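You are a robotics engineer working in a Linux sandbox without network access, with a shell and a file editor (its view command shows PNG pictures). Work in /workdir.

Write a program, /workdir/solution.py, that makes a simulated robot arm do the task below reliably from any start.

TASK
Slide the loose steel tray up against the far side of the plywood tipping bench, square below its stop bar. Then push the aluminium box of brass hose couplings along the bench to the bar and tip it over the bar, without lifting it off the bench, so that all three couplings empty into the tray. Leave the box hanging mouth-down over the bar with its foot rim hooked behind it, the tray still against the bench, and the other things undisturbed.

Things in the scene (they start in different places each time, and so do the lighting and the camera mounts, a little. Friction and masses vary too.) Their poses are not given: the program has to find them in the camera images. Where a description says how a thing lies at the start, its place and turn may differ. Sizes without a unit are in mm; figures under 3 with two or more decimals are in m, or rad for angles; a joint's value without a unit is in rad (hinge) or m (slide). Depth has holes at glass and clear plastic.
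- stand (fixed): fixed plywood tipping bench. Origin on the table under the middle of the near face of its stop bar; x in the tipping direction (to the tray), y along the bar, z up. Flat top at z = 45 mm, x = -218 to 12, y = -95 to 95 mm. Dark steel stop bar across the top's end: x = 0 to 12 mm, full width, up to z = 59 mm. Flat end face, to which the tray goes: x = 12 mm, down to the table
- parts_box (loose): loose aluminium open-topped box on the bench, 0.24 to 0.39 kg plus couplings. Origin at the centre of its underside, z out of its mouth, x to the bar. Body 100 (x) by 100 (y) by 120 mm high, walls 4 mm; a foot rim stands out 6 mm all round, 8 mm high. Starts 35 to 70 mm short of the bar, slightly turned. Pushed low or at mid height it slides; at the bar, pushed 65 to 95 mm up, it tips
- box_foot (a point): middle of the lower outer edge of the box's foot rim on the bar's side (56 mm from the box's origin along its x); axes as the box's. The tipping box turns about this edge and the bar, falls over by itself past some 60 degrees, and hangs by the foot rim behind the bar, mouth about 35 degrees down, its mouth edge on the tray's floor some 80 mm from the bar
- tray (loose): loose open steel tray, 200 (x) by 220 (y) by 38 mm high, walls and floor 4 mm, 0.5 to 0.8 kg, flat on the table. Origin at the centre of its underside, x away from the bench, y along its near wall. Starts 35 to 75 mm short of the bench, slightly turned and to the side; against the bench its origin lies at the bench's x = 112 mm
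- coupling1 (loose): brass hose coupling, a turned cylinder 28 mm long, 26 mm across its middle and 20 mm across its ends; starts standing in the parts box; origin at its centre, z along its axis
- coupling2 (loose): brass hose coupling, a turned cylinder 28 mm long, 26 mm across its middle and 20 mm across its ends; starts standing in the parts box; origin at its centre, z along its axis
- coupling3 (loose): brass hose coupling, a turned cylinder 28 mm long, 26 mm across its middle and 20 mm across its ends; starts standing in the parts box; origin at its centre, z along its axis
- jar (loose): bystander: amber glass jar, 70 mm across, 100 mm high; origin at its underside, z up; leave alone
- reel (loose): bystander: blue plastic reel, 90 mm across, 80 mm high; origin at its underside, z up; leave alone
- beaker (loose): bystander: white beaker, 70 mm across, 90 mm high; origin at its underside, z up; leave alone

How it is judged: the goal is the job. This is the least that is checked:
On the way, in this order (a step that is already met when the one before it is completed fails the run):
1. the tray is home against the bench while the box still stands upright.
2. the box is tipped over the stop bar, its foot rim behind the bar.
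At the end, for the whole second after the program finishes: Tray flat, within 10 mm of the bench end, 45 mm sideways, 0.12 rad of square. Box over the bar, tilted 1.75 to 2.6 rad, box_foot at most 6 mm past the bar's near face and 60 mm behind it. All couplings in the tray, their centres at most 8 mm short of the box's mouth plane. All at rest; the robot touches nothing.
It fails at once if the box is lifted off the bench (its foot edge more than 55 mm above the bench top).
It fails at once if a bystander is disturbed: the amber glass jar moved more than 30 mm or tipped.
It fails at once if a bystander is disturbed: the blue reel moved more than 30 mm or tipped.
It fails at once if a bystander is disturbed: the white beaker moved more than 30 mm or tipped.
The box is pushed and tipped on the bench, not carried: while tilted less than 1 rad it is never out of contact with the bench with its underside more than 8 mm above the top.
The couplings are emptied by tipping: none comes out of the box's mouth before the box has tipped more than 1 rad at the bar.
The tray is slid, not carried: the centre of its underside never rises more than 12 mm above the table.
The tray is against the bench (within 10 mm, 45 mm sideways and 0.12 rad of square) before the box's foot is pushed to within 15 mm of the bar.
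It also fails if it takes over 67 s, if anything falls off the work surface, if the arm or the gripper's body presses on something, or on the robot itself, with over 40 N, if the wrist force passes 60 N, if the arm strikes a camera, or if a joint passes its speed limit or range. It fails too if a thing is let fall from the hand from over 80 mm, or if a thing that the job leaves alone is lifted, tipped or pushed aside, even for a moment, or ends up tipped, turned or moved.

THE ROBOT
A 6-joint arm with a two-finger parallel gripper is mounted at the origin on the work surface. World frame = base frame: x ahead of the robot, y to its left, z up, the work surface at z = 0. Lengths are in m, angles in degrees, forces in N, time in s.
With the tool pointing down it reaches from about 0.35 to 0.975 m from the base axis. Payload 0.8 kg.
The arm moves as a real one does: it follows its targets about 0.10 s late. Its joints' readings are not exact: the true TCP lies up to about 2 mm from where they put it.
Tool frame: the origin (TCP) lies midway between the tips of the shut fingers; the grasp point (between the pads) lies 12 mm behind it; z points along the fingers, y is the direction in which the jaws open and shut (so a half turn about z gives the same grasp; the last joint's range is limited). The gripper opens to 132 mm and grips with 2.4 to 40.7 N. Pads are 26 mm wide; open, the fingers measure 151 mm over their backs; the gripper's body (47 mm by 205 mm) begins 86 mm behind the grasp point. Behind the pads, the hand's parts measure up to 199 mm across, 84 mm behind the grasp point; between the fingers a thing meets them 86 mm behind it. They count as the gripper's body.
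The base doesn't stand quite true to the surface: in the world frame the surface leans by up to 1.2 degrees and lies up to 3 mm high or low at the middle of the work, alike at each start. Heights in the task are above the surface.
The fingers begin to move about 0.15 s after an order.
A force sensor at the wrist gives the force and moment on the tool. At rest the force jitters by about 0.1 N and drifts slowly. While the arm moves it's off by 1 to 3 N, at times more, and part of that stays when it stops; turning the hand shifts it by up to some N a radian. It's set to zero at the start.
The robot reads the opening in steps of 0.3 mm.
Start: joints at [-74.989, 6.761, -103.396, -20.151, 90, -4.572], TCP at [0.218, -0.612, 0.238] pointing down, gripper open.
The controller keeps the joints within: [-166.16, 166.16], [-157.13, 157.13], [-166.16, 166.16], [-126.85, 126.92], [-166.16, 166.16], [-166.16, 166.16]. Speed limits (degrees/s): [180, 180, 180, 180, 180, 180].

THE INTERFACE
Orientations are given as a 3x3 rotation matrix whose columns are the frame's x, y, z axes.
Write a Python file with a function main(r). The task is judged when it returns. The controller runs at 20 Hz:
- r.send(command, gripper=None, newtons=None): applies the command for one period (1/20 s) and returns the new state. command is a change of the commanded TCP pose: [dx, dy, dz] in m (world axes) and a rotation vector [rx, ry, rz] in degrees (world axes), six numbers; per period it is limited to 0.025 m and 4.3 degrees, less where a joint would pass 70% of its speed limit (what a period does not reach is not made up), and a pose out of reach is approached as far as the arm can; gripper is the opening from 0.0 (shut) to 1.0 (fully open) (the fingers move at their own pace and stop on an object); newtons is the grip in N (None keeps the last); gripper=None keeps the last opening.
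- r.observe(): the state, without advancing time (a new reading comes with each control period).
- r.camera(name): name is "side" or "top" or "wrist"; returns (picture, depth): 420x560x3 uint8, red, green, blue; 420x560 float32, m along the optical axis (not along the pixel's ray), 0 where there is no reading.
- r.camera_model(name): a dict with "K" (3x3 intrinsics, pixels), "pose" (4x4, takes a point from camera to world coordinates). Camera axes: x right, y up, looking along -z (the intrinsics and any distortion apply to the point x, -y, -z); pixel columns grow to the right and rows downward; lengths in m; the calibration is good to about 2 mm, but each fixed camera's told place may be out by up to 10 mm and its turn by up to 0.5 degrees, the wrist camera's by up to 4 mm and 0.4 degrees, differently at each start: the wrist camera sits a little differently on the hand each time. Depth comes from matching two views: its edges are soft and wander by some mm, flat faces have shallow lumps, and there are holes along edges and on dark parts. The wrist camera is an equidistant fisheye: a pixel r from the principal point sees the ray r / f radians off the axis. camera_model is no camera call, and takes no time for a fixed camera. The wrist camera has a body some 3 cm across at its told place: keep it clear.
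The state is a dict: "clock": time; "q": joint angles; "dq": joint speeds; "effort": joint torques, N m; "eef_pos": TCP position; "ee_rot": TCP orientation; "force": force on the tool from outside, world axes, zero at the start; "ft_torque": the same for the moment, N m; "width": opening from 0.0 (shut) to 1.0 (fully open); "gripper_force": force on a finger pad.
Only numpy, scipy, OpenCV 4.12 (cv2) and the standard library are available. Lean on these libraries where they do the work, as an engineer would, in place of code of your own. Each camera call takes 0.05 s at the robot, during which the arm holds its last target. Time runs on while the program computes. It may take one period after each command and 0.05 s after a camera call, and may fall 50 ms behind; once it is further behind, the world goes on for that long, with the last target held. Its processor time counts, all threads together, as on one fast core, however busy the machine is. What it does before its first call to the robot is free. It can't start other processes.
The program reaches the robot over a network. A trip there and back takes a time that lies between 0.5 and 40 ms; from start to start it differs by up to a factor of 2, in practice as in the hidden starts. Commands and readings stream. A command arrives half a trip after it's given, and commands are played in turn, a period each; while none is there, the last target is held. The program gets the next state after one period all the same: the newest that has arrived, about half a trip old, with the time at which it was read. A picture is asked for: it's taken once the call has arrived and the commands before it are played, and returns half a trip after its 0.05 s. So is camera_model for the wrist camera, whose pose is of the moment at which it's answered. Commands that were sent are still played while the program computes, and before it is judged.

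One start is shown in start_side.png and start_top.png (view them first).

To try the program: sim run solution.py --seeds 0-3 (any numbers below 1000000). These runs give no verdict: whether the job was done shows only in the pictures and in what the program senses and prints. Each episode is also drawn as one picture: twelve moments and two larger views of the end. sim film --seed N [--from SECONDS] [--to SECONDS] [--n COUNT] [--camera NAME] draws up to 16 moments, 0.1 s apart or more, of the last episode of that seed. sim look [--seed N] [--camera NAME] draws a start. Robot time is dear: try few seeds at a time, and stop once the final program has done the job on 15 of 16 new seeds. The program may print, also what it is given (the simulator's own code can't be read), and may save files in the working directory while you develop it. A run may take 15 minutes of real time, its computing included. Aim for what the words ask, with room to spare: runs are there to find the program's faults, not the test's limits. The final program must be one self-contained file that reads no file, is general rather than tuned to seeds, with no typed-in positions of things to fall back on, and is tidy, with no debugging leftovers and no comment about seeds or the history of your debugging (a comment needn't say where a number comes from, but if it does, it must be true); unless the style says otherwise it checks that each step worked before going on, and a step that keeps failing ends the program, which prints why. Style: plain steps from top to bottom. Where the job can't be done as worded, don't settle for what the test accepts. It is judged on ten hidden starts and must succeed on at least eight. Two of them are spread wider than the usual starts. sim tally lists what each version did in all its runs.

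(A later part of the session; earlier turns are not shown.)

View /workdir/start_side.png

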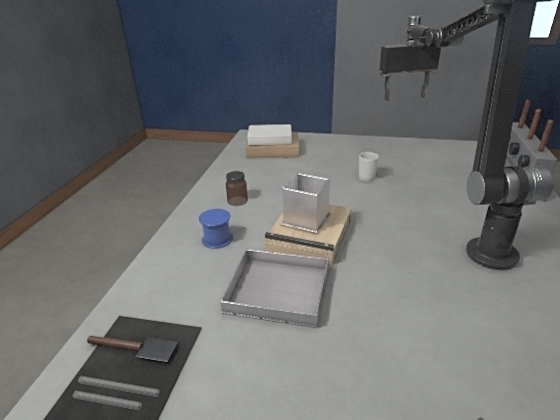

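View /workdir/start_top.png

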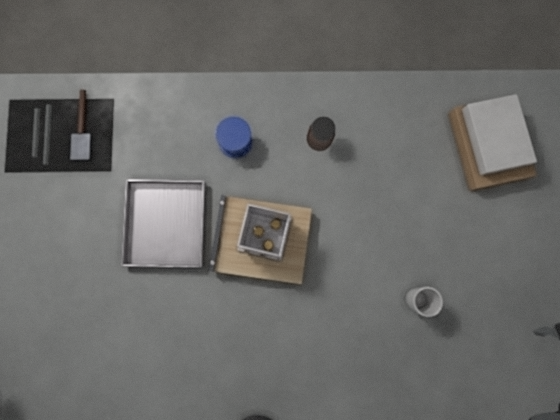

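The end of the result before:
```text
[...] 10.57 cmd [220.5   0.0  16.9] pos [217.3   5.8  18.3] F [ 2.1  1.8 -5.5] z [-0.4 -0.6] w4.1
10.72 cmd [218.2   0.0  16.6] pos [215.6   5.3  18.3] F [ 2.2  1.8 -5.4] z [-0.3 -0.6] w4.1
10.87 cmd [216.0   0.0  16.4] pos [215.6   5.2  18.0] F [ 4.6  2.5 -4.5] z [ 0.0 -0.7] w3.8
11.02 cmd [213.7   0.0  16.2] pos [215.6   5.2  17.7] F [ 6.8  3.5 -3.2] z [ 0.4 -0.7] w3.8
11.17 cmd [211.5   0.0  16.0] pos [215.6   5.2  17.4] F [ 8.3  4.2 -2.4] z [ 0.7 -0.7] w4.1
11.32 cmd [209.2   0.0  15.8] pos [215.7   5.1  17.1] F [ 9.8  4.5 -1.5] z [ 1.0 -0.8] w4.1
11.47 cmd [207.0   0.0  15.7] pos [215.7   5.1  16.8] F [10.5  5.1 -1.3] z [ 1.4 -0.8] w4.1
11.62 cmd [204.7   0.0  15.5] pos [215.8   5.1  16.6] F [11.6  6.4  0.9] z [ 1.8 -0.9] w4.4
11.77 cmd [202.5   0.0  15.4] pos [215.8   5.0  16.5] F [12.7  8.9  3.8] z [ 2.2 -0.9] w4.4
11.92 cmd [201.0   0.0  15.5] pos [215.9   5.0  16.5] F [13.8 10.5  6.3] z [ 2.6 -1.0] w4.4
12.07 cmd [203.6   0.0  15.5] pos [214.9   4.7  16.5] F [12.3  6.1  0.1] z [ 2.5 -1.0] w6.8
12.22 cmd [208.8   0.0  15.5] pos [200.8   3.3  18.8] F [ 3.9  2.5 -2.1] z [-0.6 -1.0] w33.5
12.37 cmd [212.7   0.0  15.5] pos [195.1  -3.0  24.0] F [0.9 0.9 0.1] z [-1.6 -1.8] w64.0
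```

```bash
cd /workdir; sed -n '1,50p;/--- moving/,$p' solution.py; sim run solution.py --seeds 200-207 | tee out.txt | grep -v 'drawn\|printed'; cat > mont.py <<'E'
import re,cv2,numpy as np
f=re.findall(r'picture: (\S+)',open('out.txt').read())
ims=[cv2.resize(cv2.imread(x)[675:],(960,360)) for x in f]
cv2.imwrite('c.png',np.vstack([np.hstack(ims[i:i+2]) for i in range(0,len(ims),2)]))
E
python3 mont.py
```

View /workdir/c.png

```text
"""Slide the tray home against the bench, push the box to the stop bar and tip it over.

Lengths are in metres and angles in radians. Most of the work is done in the bench's frame:
x in the tipping direction, y along the bar, z up from the table.
"""
import cv2
import numpy as np
from scipy.cluster.vq import kmeans
from scipy.optimize import least_squares
from scipy.spatial.distance import cdist, pdist
from scipy.spatial.transform import Rotation

PERIOD = 0.05
ATTEMPTS = 2
LAST_LOOK = 62.0                    # no more waiting after this time on the clock

BENCH_SIZE = (0.230, 0.190)
BENCH_MID_X = -0.103
BENCH_TOP = 0.045
BENCH_END = 0.012
BAR_HEIGHT = 0.014                  # above the bench's top
TRAY_SIZE = (0.196, 0.216)          # between the middles of the walls
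TRAY_HOME_X = 0.112
BOX_SIZE = (0.096, 0.096)           # between the middles of the walls
BOX_HALF = 0.050
BOX_HEIGHT = 0.120
BOX_FOOT = 0.056
BOX_DEPTH = BOX_FOOT + BOX_HALF     # from the foot's front edge to the rear face
COUPLINGS = 3

JAW_RANGE = 0.132
PAD_HALF = 0.013
CAMERA_OFFSET = 0.076               # of the wrist camera from the TCP, along the tool's x

TRAY_CLEARANCE = 0.018              # wanted between the tray and a bystander
GIVE = 0.0015                       # m per N by which the hand rises when it bears down too hard
GIVE_TIMES = (0.5, 2.0)             # s it takes to rise, and to sink back
GIVE_MOST = 0.005
GRIP_HEIGHT = 0.014                 # of the fingertips above the table, on the tray's wall
PUSH_HEIGHT = 0.040                 # of the fingertips up the box's rear face, to slide it
TIP_HEIGHTS = (0.072, 0.104)        # the same, at the start and the end of tipping
TIP_ANGLE = np.radians(84)          # well past the tilt at which the box falls by itself
LEAN = np.radians(15)               # so that only the fingertips meet the box
PUSH_OPENING = 0.055                # two fingers apart square the box up as they push


class StepFailed(Exception):
    """A step did not work; the message says why."""


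# ---------------------------------------------------------------- moving

class Arm:
    """Keeps the commanded tool pose and moves it along paths given in a chosen frame."""

    def __init__(self, r):
        self.r = r
        self.frame = np.eye(4)
        self.give_way(None)
        self.state = r.observe()
        self.wait(1.0)
        self.target = self.measured()

    def measured(self):
        T = np.eye(4)
        T[:3, :3], T[:3, 3] = self.state["ee_rot"], self.state["eef_pos"]
        return T

    def position(self):
        return apply(np.linalg.inv(self.frame), self.state["eef_pos"])

    def commanded(self):
        return pose(z=-self.give) @ np.linalg.inv(self.frame) @ self.target

    def force(self):
        return self.state["force"] @ self.frame[:3, :3]

    def give_way(self, newtons):
        """Let the hand give way upwards, like a spring, above this vertical force (None: stop that)."""
        self.fz, self.give = newtons, 0.0

    def step(self, T):
        if self.fz is not None:
            wanted = GIVE * max(self.force()[2] - self.fz, 0.0)
            seconds = GIVE_TIMES[0] if wanted > self.give else GIVE_TIMES[1]
            self.give = min(self.give + (wanted - self.give) * PERIOD / seconds, GIVE_MOST)
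        T = self.frame @ pose(z=self.give) @ T
        turn = Rotation.from_matrix(T[:3, :3] @ self.target[:3, :3].T).as_rotvec(degrees=True)
        self.state = self.r.send(np.r_[T[:3, 3] - self.target[:3, 3], turn])
        self.target = T

    def wait(self, seconds):
        for _ in range(round(seconds / PERIOD)):
            self.state = self.r.send(np.zeros(6))

    def settle(self, seconds=0.6):
        self.wait(seconds)
        if np.linalg.norm(self.state["eef_pos"] - self.target[:3, 3]) > 0.02:
            raise StepFailed("the arm did not get to where it was sent")

    def jaws(self, opening, newtons=None):
        self.state = self.r.send(np.zeros(6), gripper=opening / JAW_RANGE, newtons=newtons)

    def move(self, goal, speed=0.25, limit=20.0):
        """Smooth straight move; an unforeseen force above the limit stops it and fails."""
        start = self.commanded()
        shift = goal[:3, 3] - start[:3, 3]
        turn = Rotation.from_matrix(goal[:3, :3] @ start[:3, :3].T).as_rotvec()
        seconds = max(np.linalg.norm(shift) / speed, np.linalg.norm(turn) / 0.8, 0.5)
        rest = self.force()
        for t in np.linspace(0, 1, round(seconds / PERIOD) + 1)[1:]:
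            share = t * t * (3 - 2 * t)
            T = pose(*(start[:3, 3] + share * shift))
            T[:3, :3] = Rotation.from_rotvec(share * turn).as_matrix() @ start[:3, :3]
            self.step(T)
            if np.linalg.norm(self.force() - rest) > limit:
                raise StepFailed("the hand ran into something")

    def shift(self, x=0.0, z=0.0, speed=0.1):
        self.move(pose(x=x, z=z) @ self.commanded(), speed)

    def push(self, distance, speed, rest, newtons):
        """Creep along x until the force is this far from its rest value; returns whether it got there."""
        way = np.sign(distance)
        for _ in range(round(abs(distance) / (speed * PERIOD))):
            self.step(pose(x=way * speed * PERIOD) @ self.commanded())
            if -way * (self.force() - rest)[0] > newtons:
                return True
        return False


# ---------------------------------------------------------------- the steps

def outward_yaw(arm):
    """Hand yaw with the jaws along the bench and the wrist camera on the side away from the base."""
    return np.sign(arm.frame[:2, 1] @ arm.frame[:2, 3]) * np.pi / 2


def go_above(arm):
    """Open the hand and hold the wrist camera over the stop bar."""
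    yaw = outward_yaw(arm)
    arm.jaws(JAW_RANGE)
    arm.move(hand(0.02, -CAMERA_OFFSET * np.sin(yaw), 0.30, yaw))
    arm.settle(0.8)


def look(arm):
    """Colours of the wrist camera's points, and their places in the bench's frame."""
    picture, points, valid = capture(arm.r, "wrist")
    return picture[valid], apply(np.linalg.inv(arm.frame), points[valid])


def choose_home_y(p, tray):
    """Where along the bar the tray goes: the middle, or just off it to keep clear of a bystander."""
    tall = between(p[:, 2], 0.065, 0.11) & between(p[:, 0], BENCH_END, tray[0] + TRAY_SIZE[0] / 2)
    home_y = 0.0
    for side in (1, -1):
        offsets = side * p[tall, 1]
        offsets = np.sort(offsets[offsets > BENCH_SIZE[1] / 2])
        if len(offsets) > 100:
            nearest = offsets[30]           # not the very nearest, which may be stray points
            home_y -= side * np.clip(TRAY_SIZE[1] / 2 + TRAY_CLEARANCE - nearest, 0.0, 0.022)
    return home_y


def is_home(tray, home_y):
    return abs(tray[0] - TRAY_HOME_X) < 0.005 and abs(tray[1] - home_y) < 0.015 and abs(tray[2]) < 0.05


def slide_tray(arm, tray, home_y):
    """Pinch the tray's far wall, line the tray up and slide it until it meets the bench."""
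    yaw = outward_yaw(arm)
    at_wall = pose(tray[0], tray[1], yaw=tray[2]) @ hand(TRAY_SIZE[0] / 2, 0.0, GRIP_HEIGHT, yaw)
    arm.jaws(0.050)
    arm.move(pose(z=0.06) @ at_wall)
    arm.settle(0.4)
    arm.move(at_wall, speed=0.06, limit=12.0)
    arm.settle(0.4)
    rest = arm.force()
    arm.jaws(0.0, newtons=25.0)
    arm.wait(0.6)
    if between(arm.state["width"] * JAW_RANGE, 0.002, 0.008):
        # Bear down enough to keep the tray flat, but not so hard that friction wedges it.
        arm.give_way(rest[2] + 3.0)
        home = hand(TRAY_HOME_X + TRAY_SIZE[0] / 2, home_y, arm.position()[2] - 0.003, yaw)
        arm.move(pose(x=0.012) @ home, speed=0.02, limit=30.0)
        arm.push(-0.045, speed=0.015, rest=rest, newtons=12.0)
        arm.give_way(None)
    # The arm springs forward as the grip lets go: ease off and open wide, to rise clear of the wall.
    arm.jaws(0.110)
    arm.shift(x=0.012)
    arm.wait(0.6)
    arm.shift(z=0.10)


def push_box(arm, box):
    """Push the box low down until the bar stops it; returns the x of its rear face there."""
    start, y = box[0] - BOX_HALF - 0.022, box[1]
    arm.jaws(PUSH_OPENING)
    arm.move(fingertips(start - 0.01, y, BOX_HEIGHT + 0.05))
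    arm.move(fingertips(start, y, PUSH_HEIGHT), speed=0.10, limit=12.0)
    arm.settle(0.5)
    for _ in range(ATTEMPTS):
        distance = -BOX_DEPTH + 0.030 - arm.position()[0] - PAD_HALF
        stopped = arm.push(distance, speed=0.020, rest=arm.force(), newtons=8.0)
        rear = arm.position()[0] + PAD_HALF * np.cos(LEAN)
        if stopped and abs(rear + BOX_DEPTH) < 0.012:
            arm.move(fingertips(rear - 0.015, y, PUSH_HEIGHT), speed=0.05)
            return rear
    raise StepFailed("the box did not come up against the stop bar")


def tip_box(arm, rear, y):
    """Push the box over along an arc about the top edge of the bar.

    The fingertips creep up its rear face as it turns, so their friction cannot wedge it, and the
    hand straightens on the way, so the foot rim swings through underneath them.
    """
    bar, width = rear + BOX_DEPTH, 2 * BOX_HALF
    arm.move(fingertips(rear - 0.015, y, TIP_HEIGHTS[0]), speed=0.06)
    arm.move(fingertips(bar - width, y, TIP_HEIGHTS[0]), speed=0.03)
    rest = arm.force()
    arc = np.linspace((0.0, TIP_HEIGHTS[0], LEAN), (TIP_ANGLE, TIP_HEIGHTS[1], 0.0), 90)
    for tilt, height, lean in arc:
        c, s, up = np.cos(tilt), np.sin(tilt), height - BAR_HEIGHT
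        arm.step(fingertips(bar - width * c + up * s, y, BAR_HEIGHT + width * s + up * c, lean))
        if np.linalg.norm(arm.force() - rest) > 25.0:
            raise StepFailed("the box jammed while tipping")
    arm.wait(0.3)
    arm.shift(z=0.07)


def is_upright(p):
    """Whether something as tall as the box still stands on the bench."""
    on_bench = between(p[:, 0], -BOX_DEPTH - 0.05, -BOX_HALF) & (np.abs(p[:, 1]) < BENCH_SIZE[1] / 2)
    return np.sum(on_bench & between(p[:, 2] - BENCH_TOP, 0.085, 0.125)) > 300


def check_hanging(tipped):
    tilt = np.pi / 2 - tipped[2]
    foot = apply(pose(*tipped[:2], yaw=tipped[2]), np.array([-BOX_HEIGHT / 2, -BOX_FOOT, 0.0]))
    if not (between(tilt, 1.85, 2.5) and between(foot[0], -0.05, 0.004)):
        raise StepFailed(f"the box is not hooked on the bar: tilt {tilt:.2f}, foot at x = {foot[0]:.3f}")


def check_emptied(arm, tray, tipped):
    """Look at the box's mouth from beyond the tray until all the couplings lie still outside it."""
    arm.move(hand(0.20, tray[1], 0.20, 0.0, lean=-0.4))
    arm.settle(0.8)
    before = None
    while True:
        centres = find_couplings(*look(arm), tray)
        if centres is None:
            trouble = "not all the couplings are to be seen in the tray"
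        elif to_local(centres[:, [0, 2]], tipped)[:, 0].min() < BOX_HEIGHT / 2 - 0.008:
            trouble = "a coupling is still in the box's mouth"
        elif before is None or cdist(centres, before).min(axis=1).max() > 0.002:
            trouble = "the couplings keep rolling"
        else:
            return
        if arm.state["clock"] > LAST_LOOK:
            raise StepFailed(trouble)
        before = centres
        arm.wait(1.5)


def do_job(r):
    arm = Arm(r)

    # Find the bench: roughly from the top camera, then closely from the wrist.
    arm.frame = find_bench_roughly(r)
    go_above(arm)
    _, points, valid = capture(r, "wrist")
    arm.frame = find_bench(points, valid, arm.frame)
    p = apply(np.linalg.inv(arm.frame), points[valid])

    # Slide the tray home.
    tray = find_tray(p)
    home_y = choose_home_y(p, tray)
    for _ in range(ATTEMPTS):
        slide_tray(arm, tray, home_y)
        go_above(arm)
        _, p = look(arm)
        tray = find_tray(p)
        if is_home(tray, home_y):
            break
    else:
        raise StepFailed("the tray would not go home against the bench")

    # Push the box to the bar and tip it over.
    for _ in range(ATTEMPTS):
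        box = find_box(p)
        rear = push_box(arm, box)
        tip_box(arm, rear, box[1])
        go_above(arm)
        _, p = look(arm)
        if not is_upright(p):
            break
    else:
        raise StepFailed("the box would not tip over")

    # See that everything has ended up as it should.
    tipped = find_tipped_box(p, box[1])
    check_hanging(tipped)
    tray = find_tray(p)
    if not is_home(tray, home_y):
        raise StepFailed("the tray was knocked away from the bench")
    check_emptied(arm, tray, tipped)


def main(r):
    try:
        do_job(r)
        print("Done: tray home, box hanging on the bar, all couplings in the tray.")
    except StepFailed as why:
        print(f"Stopped: {why}.")
seed 200: ran (41.78 s, 0.25 s of it while the program computed)
  peaks (forces smoothed over 0.04 s; joint_speed as a share of its limit): {'wrist_N': 13.19, 'joint_speed': 0.51}
    Done: tray home, box hanging on the bar, all couplings in the tray.
seed 201: ran (41.11 s, 0.26 s of it while the program computed)
  peaks (forces smoothed over 0.04 s; joint_speed as a share of its limit): {'wrist_N': 13.18, 'joint_speed': 0.48}
    Done: tray home, box hanging on the bar, all couplings in the tray.
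seed 202: ran (41.01 s, 0.31 s of it while the program computed)
  peaks (forces smoothed over 0.04 s; joint_speed as a share of its limit): {'wrist_N': 12.77, 'joint_speed': 0.51}
    Done: tray home, box hanging on the bar, all couplings in the tray.
seed 203: ran (41.44 s, 0.31 s of it while the program computed)
  peaks (forces smoothed over 0.04 s; joint_speed as a share of its limit): {'wrist_N': 13.33, 'joint_speed': 0.5}
    Done: tray home, box hanging on the bar, all couplings in the tray.
seed 204: ran (40.08 s, 0.28 s of it while the program computed)
  peaks (forces smoothed over 0.04 s; joint_speed as a share of its limit): {'wrist_N': 13.35, 'joint_speed': 0.52}
    Done: tray home, box hanging on the bar, all couplings in the tray.
seed 205: ran (41.19 s, 0.23 s of it while the program computed)
  peaks (forces smoothed over 0.04 s; joint_speed as a share of its limit): {'wrist_N': 13.54, 'joint_speed': 0.53}
    Done: tray home, box hanging on the bar, all couplings in the tray.
seed 206: ran (41.76 s, 0.18 s of it while the program computed)
  peaks (forces smoothed over 0.04 s; joint_speed as a share of its limit): {'wrist_N': 14.1, 'joint_speed': 0.49}
    Done: tray home, box hanging on the bar, all couplings in the tray.
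seed 207: ran (40.97 s, 0.25 s of it while the program computed)
  peaks (forces smoothed over 0.04 s; joint_speed as a share of its limit): {'wrist_N': 13.47, 'joint_speed': 0.5}
    Done: tray home, box hanging on the bar, all couplings in the tray.
8 run
```

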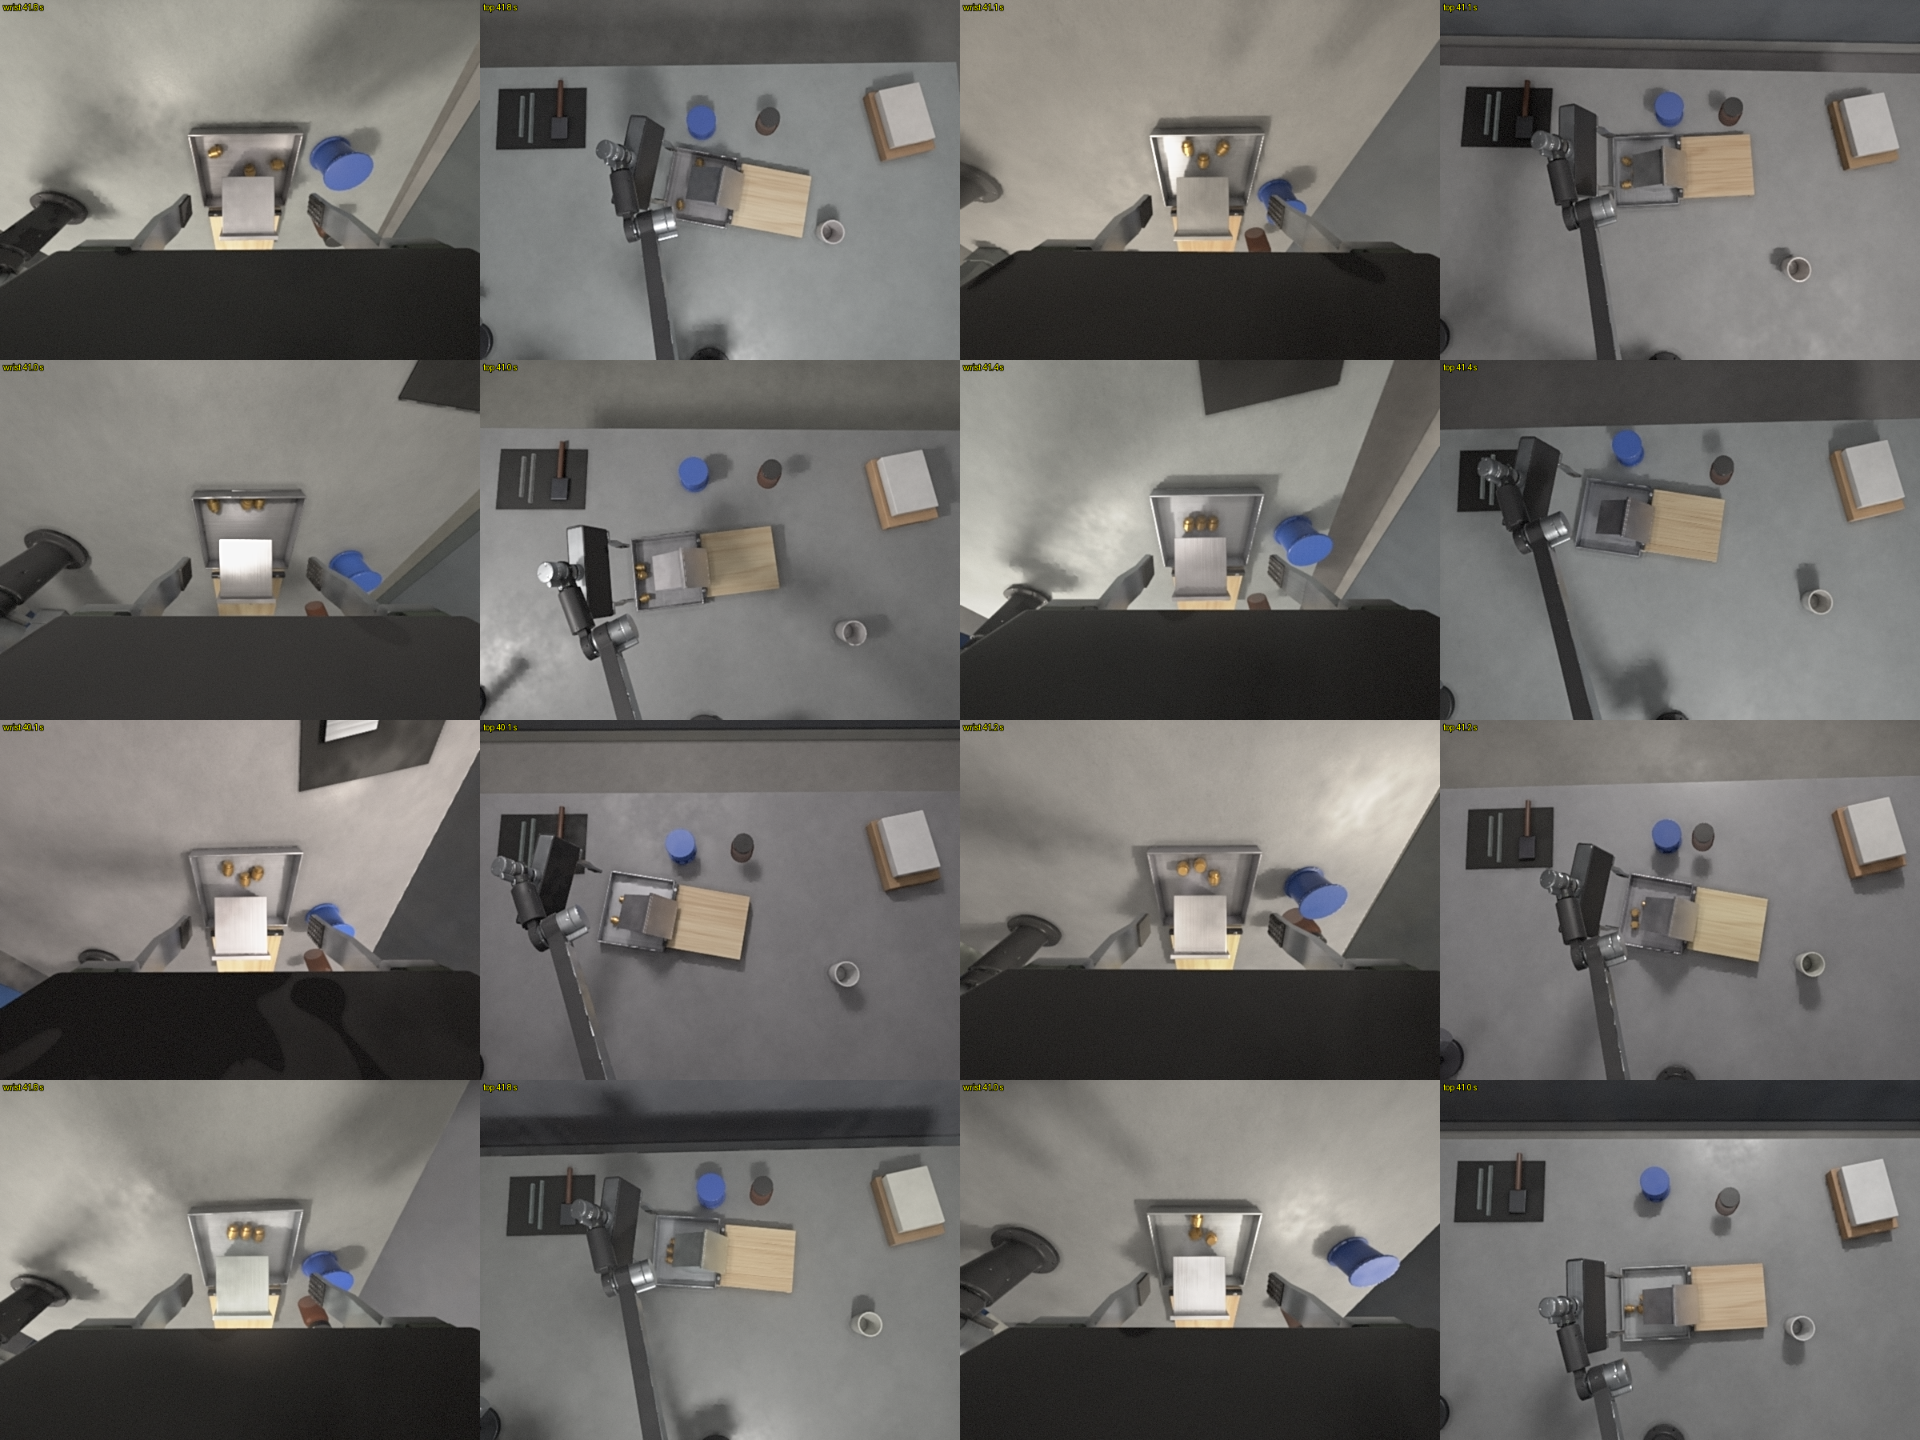

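```bash
cd /workdir; sim run solution.py --seeds 208-215 | tee out.txt | grep -v 'drawn\|printed'; python3 mont.py; sim tally
```

View /workdir/c.png

```text
seed 208: ran (42.94 s, 0.19 s of it while the program computed)
  peaks (forces smoothed over 0.04 s; joint_speed as a share of its limit): {'wrist_N': 14.0, 'joint_speed': 0.48}
    Done: tray home, box hanging on the bar, all couplings in the tray.
seed 209: ran (41.34 s, 0.31 s of it while the program computed)
  peaks (forces smoothed over 0.04 s; joint_speed as a share of its limit): {'wrist_N': 12.85, 'joint_speed': 0.57}
    Done: tray home, box hanging on the bar, all couplings in the tray.
seed 210: ran (40.26 s, 0.33 s of it while the program computed)
  peaks (forces smoothed over 0.04 s; joint_speed as a share of its limit): {'wrist_N': 13.97, 'joint_speed': 0.49}
    Done: tray home, box hanging on the bar, all couplings in the tray.
seed 211: ran (41.55 s, 0.3 s of it while the program computed)
  peaks (forces smoothed over 0.04 s; joint_speed as a share of its limit): {'wrist_N': 17.49, 'joint_speed': 0.49}
    Done: tray home, box hanging on the bar, all couplings in the tray.
seed 212: ran (41.12 s, 0.23 s of it while the program computed)
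  peaks (forces smoothed over 0.04 s; joint_speed as a share of its limit): {'wrist_N': 12.83, 'joint_speed': 0.48}
    Done: tray home, box hanging on the bar, all couplings in the tray.
seed 213: ran (41.78 s, 0.24 s of it while the program computed)
  peaks (forces smoothed over 0.04 s; joint_speed as a share of its limit): {'wrist_N': 13.77, 'joint_speed': 0.54}
    Done: tray home, box hanging on the bar, all couplings in the tray.
seed 214: ran (41.03 s, 0.25 s of it while the program computed)
  peaks (forces smoothed over 0.04 s; joint_speed as a share of its limit): {'wrist_N': 13.93, 'joint_speed': 0.48}
    Done: tray home, box hanging on the bar, all couplings in the tray.
seed 215: ran (40.59 s, 0.24 s of it while the program computed)
  peaks (forces smoothed over 0.04 s; joint_speed as a share of its limit): {'wrist_N': 12.97, 'joint_speed': 0.47}
    Done: tray home, box hanging on the bar, all couplings in the tray.
8 run
versions 1-1: 6 runs
version 2, cap2.py: 2 runs, on seeds 1-2; peak wrist force 2 N, highest fall 0 mm, largest shift of a thing to be left alone 0 mm
version 3, dev.py: 1 runs, on seeds 2; peak wrist force 14 N, highest fall 11 mm, largest shift of a thing to be left alone 0 mm
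version 4, dev.py: 3 runs, on seeds 0-1,4; peak wrist force 16 N, highest fall 16 mm, largest shift of a thing to be left alone 0 mm
version 5, dev.py: 6 runs, on seeds 10-15; peak wrist force 12 N, highest fall 18 mm, largest shift of a thing to be left alone 0 mm
version 6, dev.py: 3 runs, on seeds 15,20-21; peak wrist force 14 N, highest fall 15 mm, largest shift of a thing to be left alone 0 mm
version 7, dev.py: 9 runs, on seeds 100-107,114; peak wrist force 31 N, highest fall 51 mm, largest shift of a thing to be left alone 0 mm
version 8, solution.py: 8 runs, on seeds 108-115; peak wrist force 31 N, highest fall 18 mm, largest shift of a thing to be left alone 0 mm
version 9, dev.py: 3 runs, on seeds 15,101,114; peak wrist force 23 N, highest fall 15 mm, largest shift of a thing to be left alone 0 mm
version 10, dev.py: 3 runs, on seeds 15,101,114; peak wrist force 16 N, highest fall 14 mm, largest shift of a thing to be left alone 0 mm
version 11, dev.py: 3 runs, on seeds 15,101,114; peak wrist force 23 N, highest fall 18 mm, largest shift of a thing to be left alone 0 mm
version 12, dev.py: 2 runs, on seeds 15,114; peak wrist force 18 N, highest fall 13 mm, largest shift of a thing to be left alone 0 mm
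version 13, solution.py as it stands: 16 runs, on seeds 200-215; peak wrist force 18 N, highest fall 23 mm, largest shift of a thing to be left alone 0 mm
```

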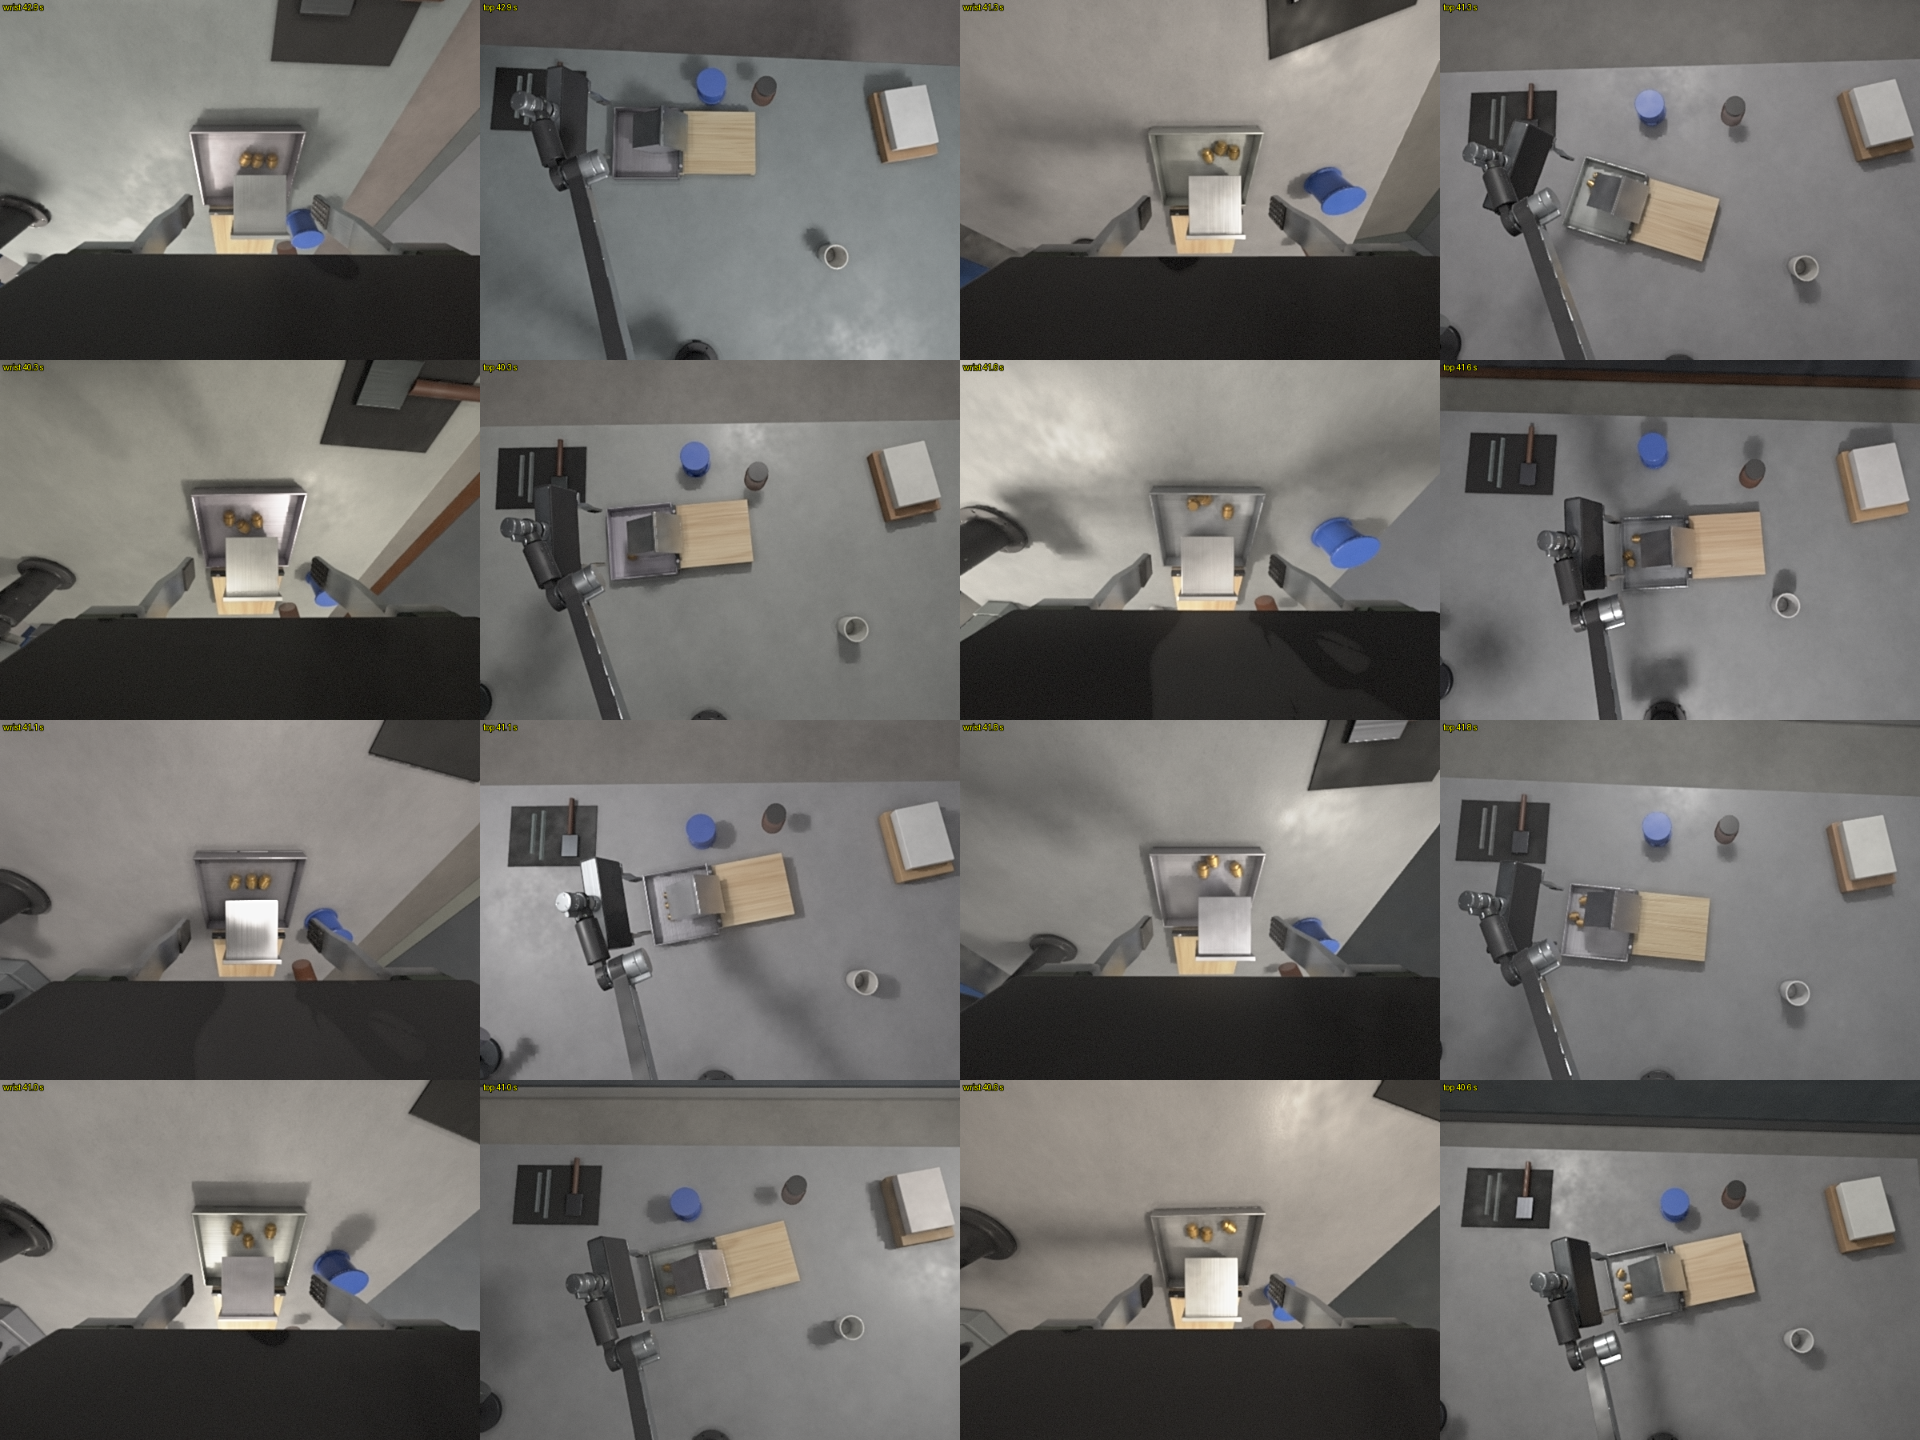

